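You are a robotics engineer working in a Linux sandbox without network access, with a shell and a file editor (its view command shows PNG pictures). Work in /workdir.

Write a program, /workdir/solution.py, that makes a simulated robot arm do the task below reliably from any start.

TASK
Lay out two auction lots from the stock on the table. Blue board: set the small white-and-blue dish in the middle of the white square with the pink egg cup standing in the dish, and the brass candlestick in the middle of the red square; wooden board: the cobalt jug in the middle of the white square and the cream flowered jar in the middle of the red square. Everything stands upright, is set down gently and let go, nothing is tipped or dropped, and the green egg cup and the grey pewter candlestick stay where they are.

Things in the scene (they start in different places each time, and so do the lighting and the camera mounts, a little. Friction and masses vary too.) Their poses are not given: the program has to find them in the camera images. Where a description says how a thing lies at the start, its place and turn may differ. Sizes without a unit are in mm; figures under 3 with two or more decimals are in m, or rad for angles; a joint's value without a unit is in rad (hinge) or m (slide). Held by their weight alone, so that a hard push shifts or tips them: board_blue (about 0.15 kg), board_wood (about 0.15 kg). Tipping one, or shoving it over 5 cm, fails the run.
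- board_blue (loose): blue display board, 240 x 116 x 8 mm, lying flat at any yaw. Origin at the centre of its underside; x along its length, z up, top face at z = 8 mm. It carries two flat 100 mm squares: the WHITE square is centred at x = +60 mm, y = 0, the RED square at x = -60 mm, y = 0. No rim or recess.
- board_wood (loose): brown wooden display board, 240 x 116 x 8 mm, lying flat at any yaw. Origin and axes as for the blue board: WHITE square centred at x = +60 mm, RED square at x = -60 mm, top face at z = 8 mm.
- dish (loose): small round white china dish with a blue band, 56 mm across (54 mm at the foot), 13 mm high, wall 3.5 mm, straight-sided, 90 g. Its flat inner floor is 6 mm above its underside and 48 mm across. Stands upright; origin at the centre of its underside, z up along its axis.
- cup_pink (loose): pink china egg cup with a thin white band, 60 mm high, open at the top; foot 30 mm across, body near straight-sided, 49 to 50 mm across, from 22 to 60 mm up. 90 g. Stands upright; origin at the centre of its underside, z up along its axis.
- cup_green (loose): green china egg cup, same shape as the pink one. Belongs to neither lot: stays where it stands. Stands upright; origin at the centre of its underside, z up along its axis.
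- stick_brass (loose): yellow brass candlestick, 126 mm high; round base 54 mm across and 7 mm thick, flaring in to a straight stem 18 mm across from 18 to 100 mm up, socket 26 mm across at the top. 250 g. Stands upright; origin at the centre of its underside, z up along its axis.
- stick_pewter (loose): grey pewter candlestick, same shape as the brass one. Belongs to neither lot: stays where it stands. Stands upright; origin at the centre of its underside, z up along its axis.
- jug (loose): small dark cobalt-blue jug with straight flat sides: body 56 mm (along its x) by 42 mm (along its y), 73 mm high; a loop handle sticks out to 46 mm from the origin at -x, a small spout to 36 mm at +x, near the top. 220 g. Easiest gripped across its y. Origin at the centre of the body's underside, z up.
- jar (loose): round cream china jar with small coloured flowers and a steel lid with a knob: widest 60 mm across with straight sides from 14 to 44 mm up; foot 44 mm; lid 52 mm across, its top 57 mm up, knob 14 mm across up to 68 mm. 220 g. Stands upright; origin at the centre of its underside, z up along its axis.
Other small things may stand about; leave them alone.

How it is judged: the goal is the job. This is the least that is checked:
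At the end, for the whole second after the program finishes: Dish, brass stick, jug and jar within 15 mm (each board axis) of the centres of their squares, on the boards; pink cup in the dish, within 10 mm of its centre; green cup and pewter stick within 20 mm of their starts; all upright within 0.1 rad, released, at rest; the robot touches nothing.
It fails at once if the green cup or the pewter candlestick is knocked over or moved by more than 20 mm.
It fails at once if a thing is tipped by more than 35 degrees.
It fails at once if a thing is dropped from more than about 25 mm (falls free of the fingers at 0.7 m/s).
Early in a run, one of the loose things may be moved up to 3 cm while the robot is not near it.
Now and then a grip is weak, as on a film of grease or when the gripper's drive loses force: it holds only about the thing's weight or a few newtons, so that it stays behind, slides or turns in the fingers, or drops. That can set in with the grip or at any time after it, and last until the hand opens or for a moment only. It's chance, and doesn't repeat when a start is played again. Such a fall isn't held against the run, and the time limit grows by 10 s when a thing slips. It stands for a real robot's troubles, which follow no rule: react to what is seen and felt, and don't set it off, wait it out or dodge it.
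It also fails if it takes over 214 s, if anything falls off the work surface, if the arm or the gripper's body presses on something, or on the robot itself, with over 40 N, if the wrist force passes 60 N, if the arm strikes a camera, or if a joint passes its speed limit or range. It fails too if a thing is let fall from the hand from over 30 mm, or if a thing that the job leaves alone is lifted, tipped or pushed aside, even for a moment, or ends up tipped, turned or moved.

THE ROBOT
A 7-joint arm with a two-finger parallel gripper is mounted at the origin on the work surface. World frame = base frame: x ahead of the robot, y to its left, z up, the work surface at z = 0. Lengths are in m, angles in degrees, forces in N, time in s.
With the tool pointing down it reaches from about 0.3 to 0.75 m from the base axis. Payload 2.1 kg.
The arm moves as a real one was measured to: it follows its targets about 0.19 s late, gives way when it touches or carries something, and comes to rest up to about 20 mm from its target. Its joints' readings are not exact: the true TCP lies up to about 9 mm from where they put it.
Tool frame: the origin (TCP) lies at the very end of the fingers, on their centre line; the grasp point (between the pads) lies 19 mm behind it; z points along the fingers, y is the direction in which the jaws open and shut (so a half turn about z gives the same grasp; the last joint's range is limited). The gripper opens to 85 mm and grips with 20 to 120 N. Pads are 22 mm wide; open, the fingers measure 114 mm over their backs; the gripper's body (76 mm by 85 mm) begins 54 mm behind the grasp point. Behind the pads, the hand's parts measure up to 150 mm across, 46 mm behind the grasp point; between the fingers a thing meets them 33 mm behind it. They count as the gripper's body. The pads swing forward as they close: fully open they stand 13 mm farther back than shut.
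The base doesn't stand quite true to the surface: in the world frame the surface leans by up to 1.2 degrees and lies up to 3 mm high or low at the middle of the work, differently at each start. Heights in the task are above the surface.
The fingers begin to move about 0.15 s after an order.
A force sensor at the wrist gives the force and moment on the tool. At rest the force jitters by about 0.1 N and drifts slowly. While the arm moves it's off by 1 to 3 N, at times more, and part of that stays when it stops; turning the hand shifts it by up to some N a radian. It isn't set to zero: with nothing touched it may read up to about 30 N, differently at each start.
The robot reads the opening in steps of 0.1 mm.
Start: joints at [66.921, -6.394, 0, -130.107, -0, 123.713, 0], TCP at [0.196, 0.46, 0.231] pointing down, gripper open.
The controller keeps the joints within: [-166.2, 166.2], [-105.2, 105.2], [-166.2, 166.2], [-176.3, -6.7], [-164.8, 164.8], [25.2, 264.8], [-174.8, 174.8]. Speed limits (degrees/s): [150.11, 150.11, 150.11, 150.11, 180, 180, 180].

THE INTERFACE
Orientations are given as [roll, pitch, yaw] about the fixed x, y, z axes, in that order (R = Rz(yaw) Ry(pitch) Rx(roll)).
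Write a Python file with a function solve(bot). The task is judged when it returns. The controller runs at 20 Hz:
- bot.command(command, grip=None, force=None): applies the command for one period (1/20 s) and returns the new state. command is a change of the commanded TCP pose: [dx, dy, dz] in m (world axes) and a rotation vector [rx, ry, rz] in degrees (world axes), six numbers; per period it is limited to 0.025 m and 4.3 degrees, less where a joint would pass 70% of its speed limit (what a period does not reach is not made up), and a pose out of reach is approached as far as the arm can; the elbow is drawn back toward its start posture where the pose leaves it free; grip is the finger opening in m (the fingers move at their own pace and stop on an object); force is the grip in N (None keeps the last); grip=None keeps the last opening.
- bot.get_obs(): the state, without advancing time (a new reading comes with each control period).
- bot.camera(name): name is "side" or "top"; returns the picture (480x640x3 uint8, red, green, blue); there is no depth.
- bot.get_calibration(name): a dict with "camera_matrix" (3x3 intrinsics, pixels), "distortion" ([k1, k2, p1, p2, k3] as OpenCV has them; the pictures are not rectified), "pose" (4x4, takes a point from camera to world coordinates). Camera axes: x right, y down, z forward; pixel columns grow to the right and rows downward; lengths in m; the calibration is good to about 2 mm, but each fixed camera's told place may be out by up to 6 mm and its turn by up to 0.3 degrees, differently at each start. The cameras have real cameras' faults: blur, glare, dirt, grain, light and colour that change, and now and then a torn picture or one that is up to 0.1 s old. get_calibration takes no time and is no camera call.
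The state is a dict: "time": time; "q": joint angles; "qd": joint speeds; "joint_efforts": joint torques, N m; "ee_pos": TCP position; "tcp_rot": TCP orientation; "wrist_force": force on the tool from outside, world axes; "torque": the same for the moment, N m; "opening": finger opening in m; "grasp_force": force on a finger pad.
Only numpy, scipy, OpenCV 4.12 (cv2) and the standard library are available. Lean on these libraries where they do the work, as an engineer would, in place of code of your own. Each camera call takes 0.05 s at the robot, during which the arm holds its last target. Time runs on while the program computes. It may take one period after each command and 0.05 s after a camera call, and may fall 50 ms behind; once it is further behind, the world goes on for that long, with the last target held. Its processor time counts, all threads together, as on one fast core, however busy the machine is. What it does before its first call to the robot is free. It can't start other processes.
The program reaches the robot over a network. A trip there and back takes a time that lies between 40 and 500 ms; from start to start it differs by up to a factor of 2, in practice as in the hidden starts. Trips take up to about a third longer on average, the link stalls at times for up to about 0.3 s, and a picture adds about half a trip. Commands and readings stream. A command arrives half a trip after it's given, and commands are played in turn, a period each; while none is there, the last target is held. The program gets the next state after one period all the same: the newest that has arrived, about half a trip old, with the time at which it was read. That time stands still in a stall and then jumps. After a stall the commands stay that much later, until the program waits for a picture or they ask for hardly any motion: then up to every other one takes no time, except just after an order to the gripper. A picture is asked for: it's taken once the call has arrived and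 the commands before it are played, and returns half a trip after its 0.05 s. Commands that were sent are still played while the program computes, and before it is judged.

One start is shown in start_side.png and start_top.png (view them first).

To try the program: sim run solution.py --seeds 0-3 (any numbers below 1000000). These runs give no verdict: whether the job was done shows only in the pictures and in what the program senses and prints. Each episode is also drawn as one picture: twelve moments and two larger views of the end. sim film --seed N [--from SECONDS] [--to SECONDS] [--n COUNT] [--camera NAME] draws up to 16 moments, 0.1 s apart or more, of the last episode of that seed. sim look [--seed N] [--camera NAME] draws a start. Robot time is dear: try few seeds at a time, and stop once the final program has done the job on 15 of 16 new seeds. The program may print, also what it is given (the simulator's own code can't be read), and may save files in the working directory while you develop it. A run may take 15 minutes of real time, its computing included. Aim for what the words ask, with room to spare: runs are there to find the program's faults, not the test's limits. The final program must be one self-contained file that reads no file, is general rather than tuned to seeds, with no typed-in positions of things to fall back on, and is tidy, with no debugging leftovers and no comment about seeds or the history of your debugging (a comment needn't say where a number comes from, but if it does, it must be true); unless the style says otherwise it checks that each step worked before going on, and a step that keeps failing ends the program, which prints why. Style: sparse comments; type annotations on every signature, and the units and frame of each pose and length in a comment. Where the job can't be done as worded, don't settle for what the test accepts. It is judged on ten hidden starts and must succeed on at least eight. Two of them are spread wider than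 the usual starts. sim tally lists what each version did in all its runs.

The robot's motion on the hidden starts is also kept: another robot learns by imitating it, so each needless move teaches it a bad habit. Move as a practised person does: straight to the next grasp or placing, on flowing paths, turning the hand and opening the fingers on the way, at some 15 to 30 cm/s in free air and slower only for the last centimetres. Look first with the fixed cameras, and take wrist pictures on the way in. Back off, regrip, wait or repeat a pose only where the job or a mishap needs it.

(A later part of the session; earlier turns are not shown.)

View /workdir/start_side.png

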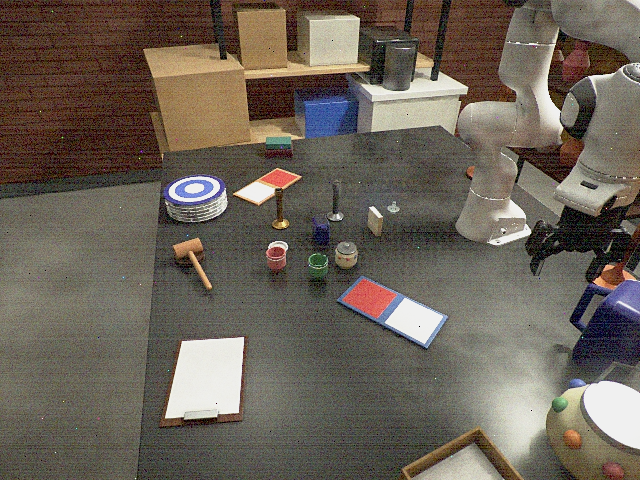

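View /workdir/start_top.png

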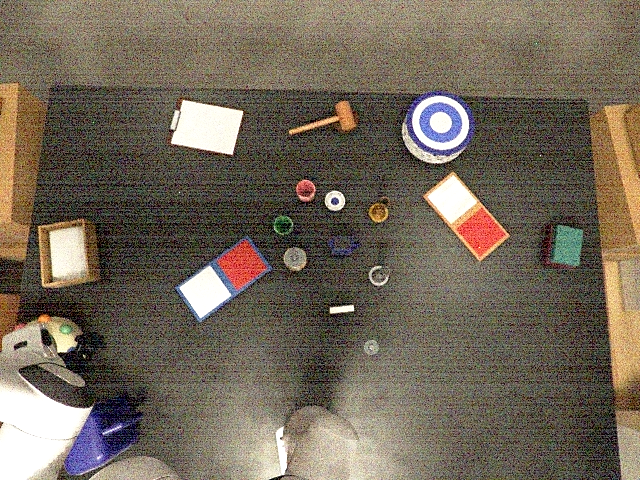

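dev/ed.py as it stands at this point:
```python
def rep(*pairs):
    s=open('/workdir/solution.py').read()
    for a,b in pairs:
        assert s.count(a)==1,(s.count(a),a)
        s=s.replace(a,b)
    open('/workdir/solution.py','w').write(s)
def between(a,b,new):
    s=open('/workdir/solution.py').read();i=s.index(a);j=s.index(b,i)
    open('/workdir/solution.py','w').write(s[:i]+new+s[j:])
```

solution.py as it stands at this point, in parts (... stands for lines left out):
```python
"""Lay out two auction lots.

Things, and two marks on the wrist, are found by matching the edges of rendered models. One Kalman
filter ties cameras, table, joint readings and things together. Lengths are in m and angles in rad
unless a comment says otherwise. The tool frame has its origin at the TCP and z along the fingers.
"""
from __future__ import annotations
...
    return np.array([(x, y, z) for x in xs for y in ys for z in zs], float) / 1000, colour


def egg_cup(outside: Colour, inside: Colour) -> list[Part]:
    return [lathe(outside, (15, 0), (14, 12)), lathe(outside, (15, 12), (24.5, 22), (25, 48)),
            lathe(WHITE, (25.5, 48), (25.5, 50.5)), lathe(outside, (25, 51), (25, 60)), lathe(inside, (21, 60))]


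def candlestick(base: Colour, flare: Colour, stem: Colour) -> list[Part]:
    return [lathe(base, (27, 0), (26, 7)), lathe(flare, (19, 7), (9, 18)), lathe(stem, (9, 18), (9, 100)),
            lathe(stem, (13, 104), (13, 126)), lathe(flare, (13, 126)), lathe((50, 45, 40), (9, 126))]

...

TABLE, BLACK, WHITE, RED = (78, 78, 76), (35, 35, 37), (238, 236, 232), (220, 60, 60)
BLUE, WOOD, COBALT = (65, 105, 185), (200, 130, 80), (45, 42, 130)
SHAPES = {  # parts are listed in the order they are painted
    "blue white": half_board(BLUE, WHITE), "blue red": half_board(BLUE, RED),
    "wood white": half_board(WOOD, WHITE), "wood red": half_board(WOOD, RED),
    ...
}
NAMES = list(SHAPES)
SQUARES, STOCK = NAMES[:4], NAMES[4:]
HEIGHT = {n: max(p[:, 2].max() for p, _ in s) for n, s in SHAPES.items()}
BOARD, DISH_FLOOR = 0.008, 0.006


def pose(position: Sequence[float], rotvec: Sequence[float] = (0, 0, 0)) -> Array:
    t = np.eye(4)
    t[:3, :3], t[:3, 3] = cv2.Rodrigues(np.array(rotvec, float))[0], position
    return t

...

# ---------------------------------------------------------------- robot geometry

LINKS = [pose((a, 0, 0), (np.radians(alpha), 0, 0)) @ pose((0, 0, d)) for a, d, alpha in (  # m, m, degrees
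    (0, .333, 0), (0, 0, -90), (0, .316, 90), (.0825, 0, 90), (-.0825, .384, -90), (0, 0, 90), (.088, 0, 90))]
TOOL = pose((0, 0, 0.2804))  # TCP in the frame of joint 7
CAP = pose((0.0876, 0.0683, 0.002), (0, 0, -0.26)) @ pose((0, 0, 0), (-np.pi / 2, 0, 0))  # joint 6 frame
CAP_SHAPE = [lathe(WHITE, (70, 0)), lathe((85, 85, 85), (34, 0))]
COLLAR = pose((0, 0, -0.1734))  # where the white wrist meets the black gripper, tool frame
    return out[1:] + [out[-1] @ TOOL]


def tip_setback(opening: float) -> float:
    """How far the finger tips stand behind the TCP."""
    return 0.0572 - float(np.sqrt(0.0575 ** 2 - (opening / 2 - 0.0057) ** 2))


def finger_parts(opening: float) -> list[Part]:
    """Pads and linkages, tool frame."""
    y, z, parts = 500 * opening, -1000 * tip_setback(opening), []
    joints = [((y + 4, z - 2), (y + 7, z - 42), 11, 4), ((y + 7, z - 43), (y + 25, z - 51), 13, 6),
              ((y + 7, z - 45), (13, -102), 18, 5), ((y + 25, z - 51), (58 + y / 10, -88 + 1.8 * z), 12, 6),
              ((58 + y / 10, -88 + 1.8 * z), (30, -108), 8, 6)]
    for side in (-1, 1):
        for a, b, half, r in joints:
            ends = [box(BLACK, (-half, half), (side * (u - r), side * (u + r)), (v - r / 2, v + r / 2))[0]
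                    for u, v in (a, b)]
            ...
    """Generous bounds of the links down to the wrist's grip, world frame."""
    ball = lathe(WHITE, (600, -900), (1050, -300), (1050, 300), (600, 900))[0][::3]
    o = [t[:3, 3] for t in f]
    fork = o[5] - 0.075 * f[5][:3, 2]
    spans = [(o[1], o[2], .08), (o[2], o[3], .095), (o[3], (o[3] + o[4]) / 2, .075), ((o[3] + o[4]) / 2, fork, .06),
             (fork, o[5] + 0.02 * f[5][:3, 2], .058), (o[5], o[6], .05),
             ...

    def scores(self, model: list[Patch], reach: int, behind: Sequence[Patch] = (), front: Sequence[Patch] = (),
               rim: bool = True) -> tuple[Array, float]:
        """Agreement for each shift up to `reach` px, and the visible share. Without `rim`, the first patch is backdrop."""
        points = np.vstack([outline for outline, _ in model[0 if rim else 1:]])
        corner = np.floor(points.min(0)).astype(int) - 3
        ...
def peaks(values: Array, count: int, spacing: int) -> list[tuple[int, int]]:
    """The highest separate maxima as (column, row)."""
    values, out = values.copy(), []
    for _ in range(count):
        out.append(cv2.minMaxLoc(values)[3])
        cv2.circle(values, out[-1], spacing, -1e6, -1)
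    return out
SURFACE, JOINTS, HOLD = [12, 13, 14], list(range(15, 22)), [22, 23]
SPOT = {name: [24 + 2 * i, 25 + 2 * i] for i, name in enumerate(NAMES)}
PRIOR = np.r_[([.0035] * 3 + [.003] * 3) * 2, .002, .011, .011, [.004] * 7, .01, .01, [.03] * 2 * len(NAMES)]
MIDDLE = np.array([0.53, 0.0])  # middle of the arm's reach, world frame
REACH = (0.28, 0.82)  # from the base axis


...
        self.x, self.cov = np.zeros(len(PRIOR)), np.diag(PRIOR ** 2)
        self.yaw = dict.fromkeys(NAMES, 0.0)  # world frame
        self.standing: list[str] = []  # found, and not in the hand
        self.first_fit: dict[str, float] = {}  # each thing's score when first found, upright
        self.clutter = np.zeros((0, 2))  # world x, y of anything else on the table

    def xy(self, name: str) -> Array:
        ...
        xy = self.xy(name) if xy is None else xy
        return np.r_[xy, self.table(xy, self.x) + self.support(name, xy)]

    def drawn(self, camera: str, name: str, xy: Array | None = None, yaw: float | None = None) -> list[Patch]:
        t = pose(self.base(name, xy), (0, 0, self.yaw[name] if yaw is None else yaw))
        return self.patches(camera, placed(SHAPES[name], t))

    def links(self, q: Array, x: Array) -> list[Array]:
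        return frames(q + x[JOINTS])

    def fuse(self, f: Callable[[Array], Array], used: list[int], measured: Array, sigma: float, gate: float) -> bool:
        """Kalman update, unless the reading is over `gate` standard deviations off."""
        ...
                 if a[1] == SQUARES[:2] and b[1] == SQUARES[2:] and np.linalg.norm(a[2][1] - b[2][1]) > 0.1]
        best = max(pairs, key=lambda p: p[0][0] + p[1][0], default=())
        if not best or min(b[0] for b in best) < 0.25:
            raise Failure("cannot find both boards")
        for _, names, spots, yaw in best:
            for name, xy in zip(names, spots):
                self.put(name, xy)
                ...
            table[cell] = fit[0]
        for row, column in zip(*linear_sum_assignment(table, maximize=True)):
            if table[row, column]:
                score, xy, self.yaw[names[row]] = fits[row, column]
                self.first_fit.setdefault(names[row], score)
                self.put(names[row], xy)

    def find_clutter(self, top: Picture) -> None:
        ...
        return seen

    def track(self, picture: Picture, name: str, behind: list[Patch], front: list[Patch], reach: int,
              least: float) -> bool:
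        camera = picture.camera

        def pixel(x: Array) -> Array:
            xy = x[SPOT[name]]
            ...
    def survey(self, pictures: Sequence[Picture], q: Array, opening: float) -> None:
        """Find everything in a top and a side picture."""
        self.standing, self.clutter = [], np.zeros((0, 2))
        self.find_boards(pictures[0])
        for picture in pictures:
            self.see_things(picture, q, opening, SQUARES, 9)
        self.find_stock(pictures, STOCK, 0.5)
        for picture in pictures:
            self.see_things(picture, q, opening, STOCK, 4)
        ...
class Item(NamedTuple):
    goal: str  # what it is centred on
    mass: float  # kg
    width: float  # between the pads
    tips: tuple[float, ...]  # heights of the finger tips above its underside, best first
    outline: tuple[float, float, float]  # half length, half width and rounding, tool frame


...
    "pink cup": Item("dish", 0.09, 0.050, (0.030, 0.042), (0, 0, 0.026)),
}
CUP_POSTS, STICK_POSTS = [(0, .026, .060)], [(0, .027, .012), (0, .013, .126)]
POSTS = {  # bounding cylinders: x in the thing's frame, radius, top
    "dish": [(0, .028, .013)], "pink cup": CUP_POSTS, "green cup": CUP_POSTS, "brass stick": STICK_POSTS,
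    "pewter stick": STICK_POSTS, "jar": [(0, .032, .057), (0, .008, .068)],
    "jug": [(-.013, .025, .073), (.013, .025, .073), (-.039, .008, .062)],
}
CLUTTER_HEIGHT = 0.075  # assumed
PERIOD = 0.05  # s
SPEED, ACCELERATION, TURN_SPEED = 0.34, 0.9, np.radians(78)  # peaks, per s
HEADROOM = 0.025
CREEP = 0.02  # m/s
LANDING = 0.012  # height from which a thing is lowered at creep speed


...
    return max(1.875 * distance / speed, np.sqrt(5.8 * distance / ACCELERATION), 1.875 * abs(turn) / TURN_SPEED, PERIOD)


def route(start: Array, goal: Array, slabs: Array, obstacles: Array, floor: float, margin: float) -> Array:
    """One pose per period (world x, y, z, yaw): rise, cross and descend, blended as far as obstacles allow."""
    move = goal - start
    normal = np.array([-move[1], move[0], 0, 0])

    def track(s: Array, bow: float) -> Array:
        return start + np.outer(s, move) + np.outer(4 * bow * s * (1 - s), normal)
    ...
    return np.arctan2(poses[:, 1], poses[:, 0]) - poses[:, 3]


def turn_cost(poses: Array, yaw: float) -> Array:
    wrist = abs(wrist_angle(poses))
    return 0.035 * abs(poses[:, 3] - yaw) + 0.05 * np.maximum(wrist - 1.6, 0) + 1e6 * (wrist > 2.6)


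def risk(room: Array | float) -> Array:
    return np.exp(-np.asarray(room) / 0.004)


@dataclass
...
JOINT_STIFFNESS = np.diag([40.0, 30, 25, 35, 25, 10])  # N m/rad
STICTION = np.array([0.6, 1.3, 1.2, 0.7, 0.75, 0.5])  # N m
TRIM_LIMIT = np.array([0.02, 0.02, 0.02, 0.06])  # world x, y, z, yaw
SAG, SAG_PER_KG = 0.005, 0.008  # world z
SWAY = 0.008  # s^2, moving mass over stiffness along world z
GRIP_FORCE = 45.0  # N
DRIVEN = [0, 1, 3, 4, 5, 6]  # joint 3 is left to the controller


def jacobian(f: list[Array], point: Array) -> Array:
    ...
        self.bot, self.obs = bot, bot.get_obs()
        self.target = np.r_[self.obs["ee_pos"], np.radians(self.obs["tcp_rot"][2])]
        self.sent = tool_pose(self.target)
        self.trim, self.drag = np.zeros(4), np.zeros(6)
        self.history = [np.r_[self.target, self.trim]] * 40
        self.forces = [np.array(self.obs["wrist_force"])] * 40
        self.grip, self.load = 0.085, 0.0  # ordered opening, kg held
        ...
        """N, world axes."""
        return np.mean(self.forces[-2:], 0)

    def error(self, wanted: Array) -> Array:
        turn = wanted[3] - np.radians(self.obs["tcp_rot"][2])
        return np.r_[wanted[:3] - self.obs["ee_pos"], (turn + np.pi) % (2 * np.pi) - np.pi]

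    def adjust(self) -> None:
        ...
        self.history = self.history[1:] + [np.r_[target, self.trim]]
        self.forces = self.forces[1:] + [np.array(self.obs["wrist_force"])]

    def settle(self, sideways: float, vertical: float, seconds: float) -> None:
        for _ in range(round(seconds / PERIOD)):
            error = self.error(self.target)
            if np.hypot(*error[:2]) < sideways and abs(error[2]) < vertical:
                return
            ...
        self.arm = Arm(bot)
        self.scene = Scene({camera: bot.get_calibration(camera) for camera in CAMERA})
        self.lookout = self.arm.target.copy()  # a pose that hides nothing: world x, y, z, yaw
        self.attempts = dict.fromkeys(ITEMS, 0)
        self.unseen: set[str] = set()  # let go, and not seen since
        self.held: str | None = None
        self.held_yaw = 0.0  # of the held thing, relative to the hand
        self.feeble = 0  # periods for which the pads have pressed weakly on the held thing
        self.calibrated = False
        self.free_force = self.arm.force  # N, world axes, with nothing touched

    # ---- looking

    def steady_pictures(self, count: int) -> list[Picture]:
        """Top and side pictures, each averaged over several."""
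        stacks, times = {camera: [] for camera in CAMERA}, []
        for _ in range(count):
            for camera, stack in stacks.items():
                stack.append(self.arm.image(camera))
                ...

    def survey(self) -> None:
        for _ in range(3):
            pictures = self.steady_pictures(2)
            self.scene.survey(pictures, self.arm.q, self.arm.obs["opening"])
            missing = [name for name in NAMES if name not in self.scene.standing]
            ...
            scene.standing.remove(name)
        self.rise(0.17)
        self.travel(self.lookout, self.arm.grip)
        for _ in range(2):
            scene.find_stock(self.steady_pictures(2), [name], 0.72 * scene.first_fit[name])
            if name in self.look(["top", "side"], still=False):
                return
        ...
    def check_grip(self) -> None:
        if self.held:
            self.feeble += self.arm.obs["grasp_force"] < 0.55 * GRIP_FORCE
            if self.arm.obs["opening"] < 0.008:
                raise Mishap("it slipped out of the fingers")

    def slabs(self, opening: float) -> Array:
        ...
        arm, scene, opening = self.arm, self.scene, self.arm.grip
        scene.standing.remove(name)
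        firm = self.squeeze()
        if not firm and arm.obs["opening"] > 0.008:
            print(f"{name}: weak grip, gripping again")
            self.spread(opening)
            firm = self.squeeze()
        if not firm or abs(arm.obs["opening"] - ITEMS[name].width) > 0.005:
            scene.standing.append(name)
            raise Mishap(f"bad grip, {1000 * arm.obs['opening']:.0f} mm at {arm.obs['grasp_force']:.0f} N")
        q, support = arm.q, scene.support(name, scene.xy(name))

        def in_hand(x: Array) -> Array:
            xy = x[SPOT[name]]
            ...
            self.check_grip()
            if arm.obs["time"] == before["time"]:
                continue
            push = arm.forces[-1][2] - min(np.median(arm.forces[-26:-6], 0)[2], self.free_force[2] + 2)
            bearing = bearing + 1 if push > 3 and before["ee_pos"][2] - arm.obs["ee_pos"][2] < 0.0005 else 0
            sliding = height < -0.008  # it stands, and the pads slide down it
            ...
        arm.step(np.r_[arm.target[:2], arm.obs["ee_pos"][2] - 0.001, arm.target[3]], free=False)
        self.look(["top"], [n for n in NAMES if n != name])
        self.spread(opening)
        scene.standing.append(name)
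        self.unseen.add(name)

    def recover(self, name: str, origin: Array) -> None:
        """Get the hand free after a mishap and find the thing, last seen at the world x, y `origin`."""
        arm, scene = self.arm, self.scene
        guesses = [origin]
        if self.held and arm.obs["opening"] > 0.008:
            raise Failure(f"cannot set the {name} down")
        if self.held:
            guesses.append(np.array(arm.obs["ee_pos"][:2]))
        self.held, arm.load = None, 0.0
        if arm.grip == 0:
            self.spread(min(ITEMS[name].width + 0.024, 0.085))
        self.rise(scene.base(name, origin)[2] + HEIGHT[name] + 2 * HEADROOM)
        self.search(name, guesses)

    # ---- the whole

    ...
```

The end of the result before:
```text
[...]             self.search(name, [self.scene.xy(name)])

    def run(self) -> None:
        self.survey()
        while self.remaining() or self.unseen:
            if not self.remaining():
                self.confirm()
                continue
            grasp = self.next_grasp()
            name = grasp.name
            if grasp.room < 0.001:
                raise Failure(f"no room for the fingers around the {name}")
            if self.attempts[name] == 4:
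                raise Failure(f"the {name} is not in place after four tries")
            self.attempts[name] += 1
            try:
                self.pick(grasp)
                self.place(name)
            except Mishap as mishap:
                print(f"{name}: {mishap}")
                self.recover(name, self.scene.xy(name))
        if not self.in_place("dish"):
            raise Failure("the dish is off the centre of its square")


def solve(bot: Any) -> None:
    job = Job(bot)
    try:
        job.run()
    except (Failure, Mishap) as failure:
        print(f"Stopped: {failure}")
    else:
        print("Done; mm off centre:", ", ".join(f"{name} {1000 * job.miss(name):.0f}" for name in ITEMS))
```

```bash
cd /workdir; python3 - <<'E'
import sys;sys.path.insert(0,'dev')
from ed import *
rep(("""                score, xy, self.yaw[names[row]] = fits[row, column]
                self.first_fit.setdefault(names[row], score)
""","""                _, xy, self.yaw[names[row]] = fits[row, column]
"""),
("        self.first_fit: dict[str, float] = {}  # each thing's score when first found, upright\n",""),
("0.72 * scene.first_fit[name])","0.7)"),
("arm.forces[-1][2] - min(np.median(arm.forces[-26:-6], 0)[2], self.free_force[2] + 2)","arm.forces[-1][2] - np.median(arm.forces[-26:-6], 0)[2]"),
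("        self.attempts = dict.fromkeys(ITEMS, 0)\n","        self.attempts, self.bad_grips = dict.fromkeys(ITEMS, 0), dict.fromkeys(ITEMS, 0)\n"),
("""            scene.standing.append(name)
            raise Mishap(f"bad""","""            scene.standing.append(name)
            self.bad_grips[name] += 1
            self.calibrated = False
            raise Mishap(f"bad"""),
("""        self.search(name, guesses)
""","""        if self.bad_grips[name] == 2:
            raise Failure(f"the {name} does not fit the fingers as it should: it may have toppled")
        self.search(name, guesses)
"""),
("""            if self.arm.obs["opening"] < 0.008:
                raise Mishap("it""","""            if self.arm.obs["opening"] > ITEMS[self.held].width - 0.006:
                self.last_held = np.array(self.arm.obs["ee_pos"][:2])
            elif self.arm.obs["opening"] < SHUT:
                raise Mishap("it"""),
("        self.feeble = 0  #","        self.last_held = np.zeros(2)  # world x, y where the fingers last had it\n        self.feeble = 0  #"),
("""            guesses.append(np.array(arm.obs["ee_pos"][:2]))
""","""            guesses = [self.last_held, origin]
"""),
('if not firm and arm.obs["opening"] > 0.008:','if not firm and arm.obs["opening"] > SHUT:'),
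('if self.held and arm.obs["opening"] > 0.008:','if self.held and arm.obs["opening"] >= SHUT:'),
("GRIP_FORCE = 45.0  # N\n","GRIP_FORCE = 45.0  # N\nSHUT = 0.008  # an opening that holds nothing\n"),
("""            raise Failure("cannot find both boards")
""","""            return
"""),
("""        self.find_boards(pictures[0])
""","""        self.find_boards(pictures[0])
        if not self.standing:
            return
"""),
("    def steady_pictures(self, count: int) -> list[Picture]:\n        \"\"\"Top and side pictures, each averaged over several.\"\"\"","    def steady_pictures(self) -> list[Picture]:\n        \"\"\"Top and side pictures, each the mean of two. Their timing also gives the link's delay.\"\"\""),
("for _ in range(count):\n            for camera, stack","for _ in range(2):\n            for camera, stack"),
("pictures = self.steady_pictures(2)","pictures = self.steady_pictures()"),("self.steady_pictures(2), [name]","self.steady_pictures(), [name]"),
("Lengths are in m and angles in rad\nunless a comment says otherwise. The tool frame has its origin at the TCP and z along the fingers.",
 "Unless a comment says otherwise,\nlengths are in m, angles in rad, `xy` and `yaw` are in the world (base) frame, and `q` holds joint readings.\nThe tool frame has its origin at the TCP, z along the fingers and y across the jaws."),
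("BOARD, DISH_FLOOR = 0.008, 0.006","BOARD, DISH_FLOOR = 0.008, 0.006  # m above their undersides"),
("HEIGHT = {n: max(p[:, 2].max() for p, _ in s) for n, s in SHAPES.items()}","HEIGHT = {n: max(p[:, 2].max() for p, _ in s) for n, s in SHAPES.items()}  # m, own frame"),
("SHAPES = {  # parts are listed in the order they are painted","SHAPES = {  # mm, own frame; parts are listed in the order they are painted"),
("-> Array:\n    t = np.eye(4)","-> Array:\n    \"\"\"4x4 pose from a position (m) and a rotation vector (rad), both in the parent frame.\"\"\"\n    t = np.eye(4)"),
("-> list[Part]:\n    return [(p @","-> list[Part]:\n    \"\"\"The parts in the parent frame of the pose `t`.\"\"\"\n    return [(p @"),
("LINKS = [pose((a, 0, 0), (np.radians(alpha), 0, 0)) @ pose((0, 0, d)) for a, d, alpha in (  # m, m, degrees","# Each joint's frame in the one before it, from a (m), d (m) and alpha (degrees).\nLINKS = [pose((a, 0, 0), (np.radians(alpha), 0, 0)) @ pose((0, 0, d)) for a, d, alpha in ("),
("CAP = pose((0.0876, 0.0683, 0.002), (0, 0, -0.26)) @ pose((0, 0, 0), (-np.pi / 2, 0, 0))  # joint 6 frame","# The dark disc on top of the wrist, in the frame of joint 6.\nCAP = pose((0.0876, 0.0683, 0.002), (0, 0, -0.26)) @ pose((0, 0, 0), (-np.pi / 2, 0, 0))"),
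('"""How far the finger tips stand behind the TCP."""','"""How far the finger tips stand behind the TCP (m, tool z)."""'),
("    joints = [((y + 4","    # Bars: two ends (y, z), half width along x and half thickness, all in mm.\n    bars = [((y + 4"),("in joints:","in bars:"),
("              ((y + 7, z - 45)","            ((y + 7, z - 45)"),("              ((58 + y / 10, -88 + 1.8 * z), (30","            ((58 + y / 10, -88 + 1.8 * z), (30"),
("    fork = o[5]","    # Spans: two ends and a radius, in m.\n    fork = o[5]"),
('''        """Agreement for each shift up to `reach` px, and the visible share. Without `rim`, the first patch is backdrop."""''','''        """Agreement for each shift up to `reach` px, and the visible share. Without `rim`, patch 0 is backdrop."""'''),
("HEADROOM = 0.025","HEADROOM = 0.025  # m above obstacles, world z"),
("CLUTTER_HEIGHT = 0.075  # assumed","CLUTTER_HEIGHT = 0.075  # m above the table, assumed"),
("# peaks, per s","# peaks: m/s, m/s^2, rad/s"),("# height from which a thing","# m, height from which a thing"),
("# between the pads","# m between the pads"),("# heights of the finger tips above its underside, best first","# m from its underside up to the finger tips, best first"),("# half length, half width and rounding, tool frame","# half length, half width and rounding: m, tool frame"),
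("# bounding cylinders: x in the thing's frame, radius, top","# bounding cylinders: x, radius and top, in m in the thing's own frame"),
("    opening: float\n    room: float  # to the nearest neighbour","    opening: float  # m\n    room: float  # m to the nearest neighbour"),
("SAG, SAG_PER_KG = 0.005, 0.008  # world z","SAG, SAG_PER_KG = 0.005, 0.008  # m and m/kg, world z"),("# an opening that","# m, an opening that"),
("REACH = (0.28, 0.82)  # from","REACH = (0.28, 0.82)  # m from"),("# middle of the arm's reach, world frame","# middle of the arm's reach: m, world frame"),
("seconds: float) -> None:\n","seconds: float) -> None:\n        \"\"\"Hold until the TCP is this near its target (m, world axes), or the time is up.\"\"\"\n"),
("    def error(self, wanted: Array) -> Array:\n","    def error(self, wanted: Array) -> Array:\n        \"\"\"Wanted minus read x, y, z, yaw, world axes.\"\"\"\n"),
("        self.trim, self.drag = np.zeros(4), np.zeros(6)\n","        self.trim = np.zeros(4)  # added to the target: world x, y, z, yaw\n        self.drag = np.zeros(6)  # -1 to 1: the way each driven joint last turned\n"),
("least: float) -> bool:\n        camera = picture","least: float) -> bool:\n        \"\"\"Follow a thing by up to `reach` px; true if it matches with at least this score.\"\"\"\n        camera = picture"),
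("yaw: float | None = None) -> list[Patch]:\n","yaw: float | None = None) -> list[Patch]:\n        \"\"\"The thing in px, as it stands or at a world x, y and yaw.\"\"\"\n"),
("x: Array) -> list[Array]:\n        return frames","x: Array) -> list[Array]:\n        \"\"\"True world poses of the joints and the tool.\"\"\"\n        return frames"),
("def turn_cost(poses: Array, yaw: float) -> Array:\n","def turn_cost(poses: Array, yaw: float) -> Array:\n    \"\"\"Cost of turning from a world yaw to each pose (world x, y, z, yaw).\"\"\"\n"),
("def risk(room: Array | float) -> Array:\n","def risk(room: Array | float) -> Array:\n    \"\"\"Cost of passing with this much room (m).\"\"\"\n"),
("def route(start: Array, goal: Array, slabs: Array, obstacles: Array, floor: float, margin: float) -> Array:\n    \"\"\"One pose per period (world x, y, z, yaw): rise, cross and descend, blended as far as obstacles allow.\"\"\"","def route(start: Array, goal: Array, slabs: Array, obstacles: Array, floor: float, margin: float) -> Array:\n    \"\"\"One pose per period (world x, y, z, yaw): rise, cross and descend, blended as far as obstacles allow.\n\n    The TCP crosses above the world z `floor`, and over all that comes within `margin` (m) of the hand.\n    \"\"\""),
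)
E
awk 'length>120{print FILENAME":"NR": "length}' solution.py; python3 -m pyflakes solution.py 2>&1 | head; sed -n '1,/^class Mishap/p' solution.py | sed -n '150,480p'
```

```text

# ---------------------------------------------------------------- pictures

OPPONENT = np.array([[.3, .5, .2], [.9, -.9, 0], [.4, .4, -.8]], np.float32)
FINE = 4  # models are painted this many times finer than the picture


def edges(image: Array, floor: float | None = None) -> Array:
    """Colour gradients that saturate above `floor`, then their unsigned direction: 8 channels."""
    smooth = cv2.GaussianBlur(cv2.transform(image.astype(np.float32), OPPONENT), (3, 3), 0.65)
    gx, gy = cv2.Sobel(smooth, -1, 1, 0, scale=1 / 8), cv2.Sobel(smooth, -1, 0, 1, scale=1 / 8)
    xx, yy, xy = (cv2.transform(a * b, np.ones((1, 3))) for a, b in ((gx, gx), (gy, gy), (gx, gy)))
    if floor is None:
        floor = float(np.hypot(7, 2.5 * np.sqrt(np.median((xx + yy)[::4, ::4]))))
    energy = xx + yy + floor ** 2
    norm = cv2.merge([1 / np.sqrt(energy)] * 3)
    return cv2.merge([gx * norm, gy * norm, 0.8 * (xx - yy) / energy, 1.6 * xy / energy])


def paint(canvas: Array, patches: Iterable[Patch], corner: Array) -> Array:
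    for outline, colour in patches:
        cv2.fillConvexPoly(canvas, np.int32(((outline - corner + 0.5) * FINE - 0.5) * 16), colour, shift=4)
    return canvas


class Match(NamedTuple):
    score: float
    shift: Array  # px, from where the model was drawn
    visible: float  # share of the model's edges that is not hidden


NO_MATCH = Match(0.0, np.zeros(2), 0.0)


class Picture:
    def __init__(self, camera: str, image: Array) -> None:
        self.camera, self.image, self.edges = camera, image, edges(image)

    def scores(self, model: list[Patch], reach: int, behind: Sequence[Patch] = (), front: Sequence[Patch] = (),
               rim: bool = True) -> tuple[Array, float]:
        """Agreement for each shift up to `reach` px, and the visible share. Without `rim`, patch 0 is backdrop."""
        points = np.vstack([outline for outline, _ in model[0 if rim else 1:]])
        corner = np.floor(points.min(0)).astype(int) - 3
        w, h = np.ceil(points.max(0)).astype(int) + 4 - corner
        canvas = cv2.rectangle(np.empty((h * FINE, w * FINE, 3), np.uint8), (0, 0), (w * FINE, h * FINE), TABLE, -1)
        template = edges(cv2.resize(paint(canvas, [*behind, *model], corner), (w, h), interpolation=cv2.INTER_AREA), 14)
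        own, hidden = (cv2.dilate(paint(np.zeros(canvas.shape[:2], np.uint8), [(o, (1, 1, 1)) for o, _ in patches],
                                        corner)[FINE // 2::FINE, FINE // 2::FINE], np.ones((size, size)))
                       for patches, size in ((model, 5), (front, 3)))
        energy = np.einsum("ijk,ijk->ij", template, template) * own
        mask = own * (1 - hidden)
        seen = float((energy * mask).sum())
        lo, hi = corner - reach, corner + (w, h) + reach
        a, b = np.maximum(lo, 0), np.minimum(hi, self.image.shape[1::-1])
        if seen < 10 or (a >= b).any():
            return np.zeros((2 * reach + 1, 2 * reach + 1), np.float32), 0.0
        window = np.zeros((h + 2 * reach, w + 2 * reach, 8), np.float32)
        window[a[1] - lo[1]:b[1] - lo[1], a[0] - lo[0]:b[0] - lo[0]] = self.edges[a[1]:b[1], a[0]:b[0]]
        return cv2.matchTemplate(window, template * mask[..., None], cv2.TM_CCORR) / seen, seen / float(energy.sum())

    def match(self, model: list[Patch], reach: int, behind: Sequence[Patch] = (), front: Sequence[Patch] = (),
              rim: bool = True) -> Match:
        s, visible = self.scores(model, reach, behind, front, rim)
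        _, best, _, (u, v) = cv2.minMaxLoc(s)
        if min(u, v) == 0 or max(u, v) == 2 * reach:
            return Match(0.0, np.zeros(2), visible)
        fine = [(c - a) / (2 * (2 * b - a - c) + 1e-9) for a, b, c in (s[v, u - 1:u + 2], s[v - 1:v + 2, u])]
        return Match(best, np.array([u, v]) - reach + fine, visible)


def peaks(values: Array, count: int, spacing: int) -> list[tuple[int, int]]:
    """The highest separate maxima as (column, row)."""
    values, out = values.copy(), []
    for _ in range(count):
        out.append(cv2.minMaxLoc(values)[3])
        cv2.circle(values, out[-1], spacing, -1e6, -1)
    return out


# ---------------------------------------------------------------- what is known of the scene

# Filter state: camera shifts (m) and turns, table height and slopes, joint offsets,
# the held thing's x and z in the tool frame, and each thing's world x and y.
CAMERA = {"top": [0, 1, 2, 3, 4, 5], "side": [6, 7, 8, 9, 10, 11]}
SURFACE, JOINTS, HOLD = [12, 13, 14], list(range(15, 22)), [22, 23]
SPOT = {name: [24 + 2 * i, 25 + 2 * i] for i, name in enumerate(NAMES)}
PRIOR = np.r_[([.0035] * 3 + [.003] * 3) * 2, .002, .011, .011, [.004] * 7, .01, .01, [.03] * 2 * len(NAMES)]
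MIDDLE = np.array([0.53, 0.0])  # middle of the arm's reach: m, world frame
REACH = (0.28, 0.82)  # m from the base axis


def linearised(f: Callable[[Array], Array], x: Array, used: list[int]) -> tuple[Array, Array]:
    value = f(x)
    slope = np.zeros((len(value), len(x)))
    for i in used:
        nudged = x.copy()
        nudged[i] += 1e-5
        slope[:, i] = (f(nudged) - value) / 1e-5
    return value, slope


def within_reach(xy: Array) -> Array:
    r = np.linalg.norm(xy, axis=-1)
    return (r > REACH[0]) & (r < REACH[1]) & (xy[..., 0] > 0.15)


class Scene:
    def __init__(self, calibration: dict[str, dict[str, Array]]) -> None:
        self.calibration = calibration
        self.x, self.cov = np.zeros(len(PRIOR)), np.diag(PRIOR ** 2)
        self.yaw = dict.fromkeys(NAMES, 0.0)  # world frame
        self.standing: list[str] = []  # found, and not in the hand
        self.clutter = np.zeros((0, 2))  # world x, y of anything else on the table

    def xy(self, name: str) -> Array:
        return self.x[SPOT[name]]

    def camera(self, camera: str, x: Array) -> Array:
        """World pose of a camera."""
        return self.calibration[camera]["pose"] @ pose(x[CAMERA[camera][:3]], x[CAMERA[camera][3:]])

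    def project(self, camera: str, points: Array, x: Array) -> Array:
        """World points to px."""
        t, c = self.camera(camera, x), self.calibration[camera]
        local = (points.reshape(-1, 3) - t[:3, 3]) @ t[:3, :3]
        return cv2.projectPoints(local, np.zeros(3), np.zeros(3), c["camera_matrix"], c["distortion"])[0][:, 0]

    def unproject(self, camera: str, pixels: Array, height: float) -> Array:
        """Px to world x, y at a height above the table."""
        t, c = self.camera(camera, self.x), self.calibration[camera]
        rays = cv2.undistortPoints(np.float64(pixels).reshape(-1, 1, 2), c["camera_matrix"], c["distortion"])[:, 0]
        rays = np.c_[rays, np.ones(len(rays))] @ t[:3, :3].T
        normal = np.r_[-self.x[SURFACE[1:]], 1]
        along = (self.table(t[:2, 3], self.x) + height - t[2, 3]) / (rays @ normal)
        return t[:2, 3] + rays[:, :2] * along[:, None]

    def patches(self, camera: str, parts: Sequence[Part]) -> list[Patch]:
        pixels = np.float32(self.project(camera, np.vstack([p for p, _ in parts]), self.x))
        pieces = np.split(pixels, np.cumsum([len(p) for p, _ in parts])[:-1])
        return [(cv2.convexHull(piece)[:, 0], colour) for piece, (_, colour) in zip(pieces, parts)]

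    def table(self, xy: Array, x: Array) -> float:
        """World z of the table."""
        return float(x[SURFACE[0]] + x[SURFACE[1:]] @ (xy - MIDDLE))

    def support(self, name: str, xy: Array) -> float:
        """Height above the table of what the thing would stand on at a world x, y."""
        if name in SQUARES:
            return 0.0
        if name == "pink cup" and "dish" in self.standing and np.linalg.norm(xy - self.xy("dish")) < 0.02:
            return self.support("dish", self.xy("dish")) + DISH_FLOOR
        overhang = 0.024 if name == "dish" else 0.001  # a dish may lean on a board's edge
        gap = [np.linalg.norm(np.maximum(abs(self.offset(s, xy)) - 0.06, 0)) for s in SQUARES if s in self.standing]
        return BOARD if min(gap, default=1) < overhang else 0.0

    def offset(self, name: str, xy: Array) -> Array:
        """World x, y in a thing's own frame."""
        c, s = np.cos(self.yaw[name]), np.sin(self.yaw[name])
        return np.array([[c, s], [-s, c]]) @ (xy - self.xy(name))

    def base(self, name: str, xy: Array | None = None) -> Array:
        """World position of the thing's underside, where it stands or at `xy`."""
        xy = self.xy(name) if xy is None else xy
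        return np.r_[xy, self.table(xy, self.x) + self.support(name, xy)]

    def drawn(self, camera: str, name: str, xy: Array | None = None, yaw: float | None = None) -> list[Patch]:
        """The thing in px, as it stands or at a world x, y and yaw."""
        t = pose(self.base(name, xy), (0, 0, self.yaw[name] if yaw is None else yaw))
        return self.patches(camera, placed(SHAPES[name], t))

    def links(self, q: Array, x: Array) -> list[Array]:
        """True world poses of the joints and the tool."""
        return frames(q + x[JOINTS])

    def fuse(self, f: Callable[[Array], Array], used: list[int], measured: Array, sigma: float, gate: float) -> bool:
        """Kalman update, unless the reading is over `gate` standard deviations off."""
        value, h = linearised(f, self.x, used)
        inverse = np.linalg.inv(h @ self.cov @ h.T + sigma ** 2 * np.eye(len(value)))
        miss = measured - value
        if miss @ inverse @ miss > gate ** 2:
            return False
        gain = self.cov @ h.T @ inverse
        self.x = self.x + gain @ miss
        self.cov = self.cov - gain @ h @ self.cov
        self.cov = (self.cov + self.cov.T) / 2
        return True

    def assign(self, slots: list[int], f: Callable[[Array], Array], used: list[int], sigma: float) -> None:
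        """Replace part of the state by a function of the state."""
        value, slope = linearised(f, self.x, used)
        step = np.eye(len(self.x))
        step[slots], self.x[slots] = slope, value
        self.cov = step @ self.cov @ step.T
        self.cov[slots, slots] += sigma ** 2

    def put(self, name: str, xy: Array) -> None:
        """Start over with a thing that is somewhere near a world x, y."""
        self.assign(SPOT[name], lambda x: xy, [], 0.03)
        if name not in self.standing:
            self.standing.append(name)

    def drag_other_half(self, name: str, yaw: float) -> None:
        """A square has moved, and its board now has this world yaw."""
        i = SQUARES.index(name)
        other, xy = SQUARES[i ^ 1], self.xy(name) + (0.12 if i % 2 else -0.12) * np.array([np.cos(yaw), np.sin(yaw)])
        if np.linalg.norm(xy - self.xy(other)) > 0.008:
            self.put(other, xy)
            self.yaw[other] = yaw

    def align_boards(self) -> None:
        for white, red in (SQUARES[:2], SQUARES[2:]):
            dx, dy = self.xy(white) - self.xy(red)
            if abs(np.hypot(dx, dy) - 0.12) < 0.006:
                self.yaw[white] = self.yaw[red] = float(np.arctan2(dy, dx))

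    # ---- finding things anywhere

    def rate(self, pictures: Sequence[Picture], name: str, xy: Array, yaw: float) -> tuple[float, Array]:
        """How well the thing fits near a world x, y in the top and side pictures, and where."""
        top = pictures[0].match(self.drawn("top", name, xy, yaw), 13 if name == "jug" else 7)
        centre = self.base(name, xy) + (0, 0, HEIGHT[name] / 2)
        xy = self.unproject("top", self.project("top", centre, self.x) + top.shift,
                            self.support(name, xy) + HEIGHT[name] / 2)[0]
        side = pictures[1].scores(self.drawn("side", name, xy, yaw), 3)[0].max()
        return top.score + 0.7 * float(side), xy

    def find_boards(self, top: Picture) -> None:
        redness = cv2.transform(np.float32(top.image), np.array([[1, -1.8, 0.8]]))
        redness -= np.median(redness)
        options = []
        for u, v in peaks(cv2.blur(redness, (25, 25)) * self.workspace(), 5, 35):
            mask = np.zeros((redness.shape[0] + 2, redness.shape[1] + 2), np.uint8)
            level = np.median(redness[max(v - 8, 0):v + 8, max(u - 8, 0):u + 8])
            red = np.uint8(cv2.GaussianBlur(redness, (0, 0), 1.2) > 0.6 * level)
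            red[v, u] = 1
            cv2.floodFill(red, mask, (u, v), 2)
            centre, _, angle = cv2.minAreaRect(np.float32(self.unproject("top", np.argwhere(red == 2)[:, ::-1], BOARD)))
            for yaw in np.radians(angle + np.arange(0, 360, 90)):
                spots = np.array(centre) + np.outer((0.12, 0), (np.cos(yaw), np.sin(yaw)))
                for names in (SQUARES[:2], SQUARES[2:]) if within_reach(spots).all() else ():
                    halves = [self.drawn("top", n, xy, yaw) for n, xy in zip(names, spots)]
                    options.append((top.match(halves[0] + halves[1], 5).score, names, spots, yaw))
        pairs = [(a, b) for a in options for b in options
                 if a[1] == SQUARES[:2] and b[1] == SQUARES[2:] and np.linalg.norm(a[2][1] - b[2][1]) > 0.1]
        best = max(pairs, key=lambda p: p[0][0] + p[1][0], default=())
        if not best or min(b[0] for b in best) < 0.25:
            return
        for _, names, spots, yaw in best:
            for name, xy in zip(names, spots):
                self.put(name, xy)
                self.yaw[name] = yaw

    def workspace(self) -> Array:
        """Mask of the top picture's pixels that show the table within reach."""
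        grid = np.stack(np.meshgrid(np.arange(4, 640, 8), np.arange(4, 480, 8)), -1)
        mask = within_reach(self.unproject("top", grid, 0.03)).reshape(grid.shape[:2])
        return cv2.resize(np.uint8(mask), (640, 480), interpolation=cv2.INTER_NEAREST)

    def sites(self, pictures: Sequence[Picture], name: str) -> Array:
        """World x, y of the likeliest places: by colour for the dark jug, by outline for the rest."""
        height = HEIGHT[name] / 2
        if name == "jug":
            grid = np.mgrid[0.15:0.82:0.005, -0.7:0.7:0.005].transpose(1, 2, 0)
            points, votes = np.dstack([grid, np.full(grid.shape[:2], height)]), []
            for picture in pictures:
                blue = cv2.transform(np.float32(picture.image), np.array([[-0.2, -0.8, 1]]))
                level = float(np.median(blue))
                for square in SQUARES[:2]:
                    cv2.fillConvexPoly(blue, np.int32(np.round(self.drawn(picture.camera, square)[0][0])), level)
                blue = np.maximum(blue, level - 10)
                blob = cv2.blur(blue, (17, 17)) - cv2.blur(blue, (51, 51))
                pixels = np.float32(self.project(picture.camera, points, self.x)).reshape(grid.shape)
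                votes.append(np.sqrt(np.maximum(cv2.remap(blob, pixels, None, cv2.INTER_LINEAR), 0) + 2))
            return np.array([grid[v, u] for u, v in peaks(np.prod(votes, 0) * within_reach(grid), 3, 10)])
        reach = 170
        scores = pictures[0].scores(self.drawn("top", name, MIDDLE), reach)[0]
        origin = self.project("top", self.base(name, MIDDLE) + (0, 0, height), self.x)[0]
        inside = cv2.getRectSubPix(self.workspace(), scores.shape, tuple(np.round(origin)))
        return self.unproject("top", origin + np.array(peaks(scores * inside, 6, 12)) - reach, height)

    def find_stock(self, pictures: Sequence[Picture], names: Sequence[str], least: float) -> None:
        """Share out the likely places among the named things so that they fit best together."""
        sites, fits = [], {}
        for row, name in enumerate(names):
            taken = [self.xy(n) for n in self.standing if n in STOCK and (n, name) != ("dish", "pink cup")]
            yaws = np.radians(np.arange(0, 360, 20)) if name == "jug" else [0.0]
            for guess in self.sites(pictures, name):
                score, xy, yaw = max(((*self.rate(pictures, name, guess, a), a) for a in yaws), key=lambda fit: fit[0])
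                if score < least or any(np.linalg.norm(xy - other) < 0.03 for other in [*taken, *self.clutter]):
                    continue
                column = next((i for i, site in enumerate(sites) if np.linalg.norm(xy - site) < 0.04), len(sites))
                if column == len(sites):
                    sites.append(xy)
                if score > fits.get((row, column), (0,))[0]:
                    fits[row, column] = score, xy, yaw
        table = np.zeros((len(names), len(sites)))
        for cell, fit in fits.items():
            table[cell] = fit[0]
        for row, column in zip(*linear_sum_assignment(table, maximize=True)):
            if table[row, column]:
                _, xy, self.yaw[names[row]] = fits[row, column]
                self.put(names[row], xy)

    def find_clutter(self, top: Picture) -> None:
        """Sharp-edged bright spots within reach that are none of the known things."""
        grey = cv2.GaussianBlur(top.image.max(2), (0, 0), 1.0)
        found = (cv2.morphologyEx(grey, cv2.MORPH_TOPHAT, np.ones((9, 9))) > 25) | (cv2.Canny(grey, 110, 160) > 0)
        known = np.zeros_like(grey)
        for name in self.standing:
            for outline, _ in self.drawn("top", name):
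                cv2.fillConvexPoly(known, np.int32(outline), 1)
        found &= (cv2.dilate(known, np.ones((11, 11))) == 0) & (self.workspace() > 0)
        found &= grey > cv2.medianBlur(grey, 51).astype(int) + 15
        if found.any():
            cells = np.round(self.unproject("top", np.argwhere(found)[:, ::-1], 0.03) / 0.015)
            cells, counts = np.unique(cells, axis=0, return_counts=True)
            self.clutter = cells[counts >= 5] * 0.015

    # ---- following what is known

    def see_wrist(self, picture: Picture, q: Array, opening: float, sigma: float) -> bool:
        """Calibrate on the wrist's dark cap from above, or on the gripper from the side. Sigma is in px."""
        camera, f = picture.camera, self.links(q, self.x)
        if camera == "top":
            index, mark = 5, CAP
            match = picture.match(self.patches(camera, placed(CAP_SHAPE, f[5] @ CAP)), 14, rim=False)
        else:
            index, mark = 7, COLLAR
            match = picture.match(self.patches(camera, placed(hand_parts(opening), f[7])), 10,
                                  front=self.patches(camera, arm_parts(f)))
```

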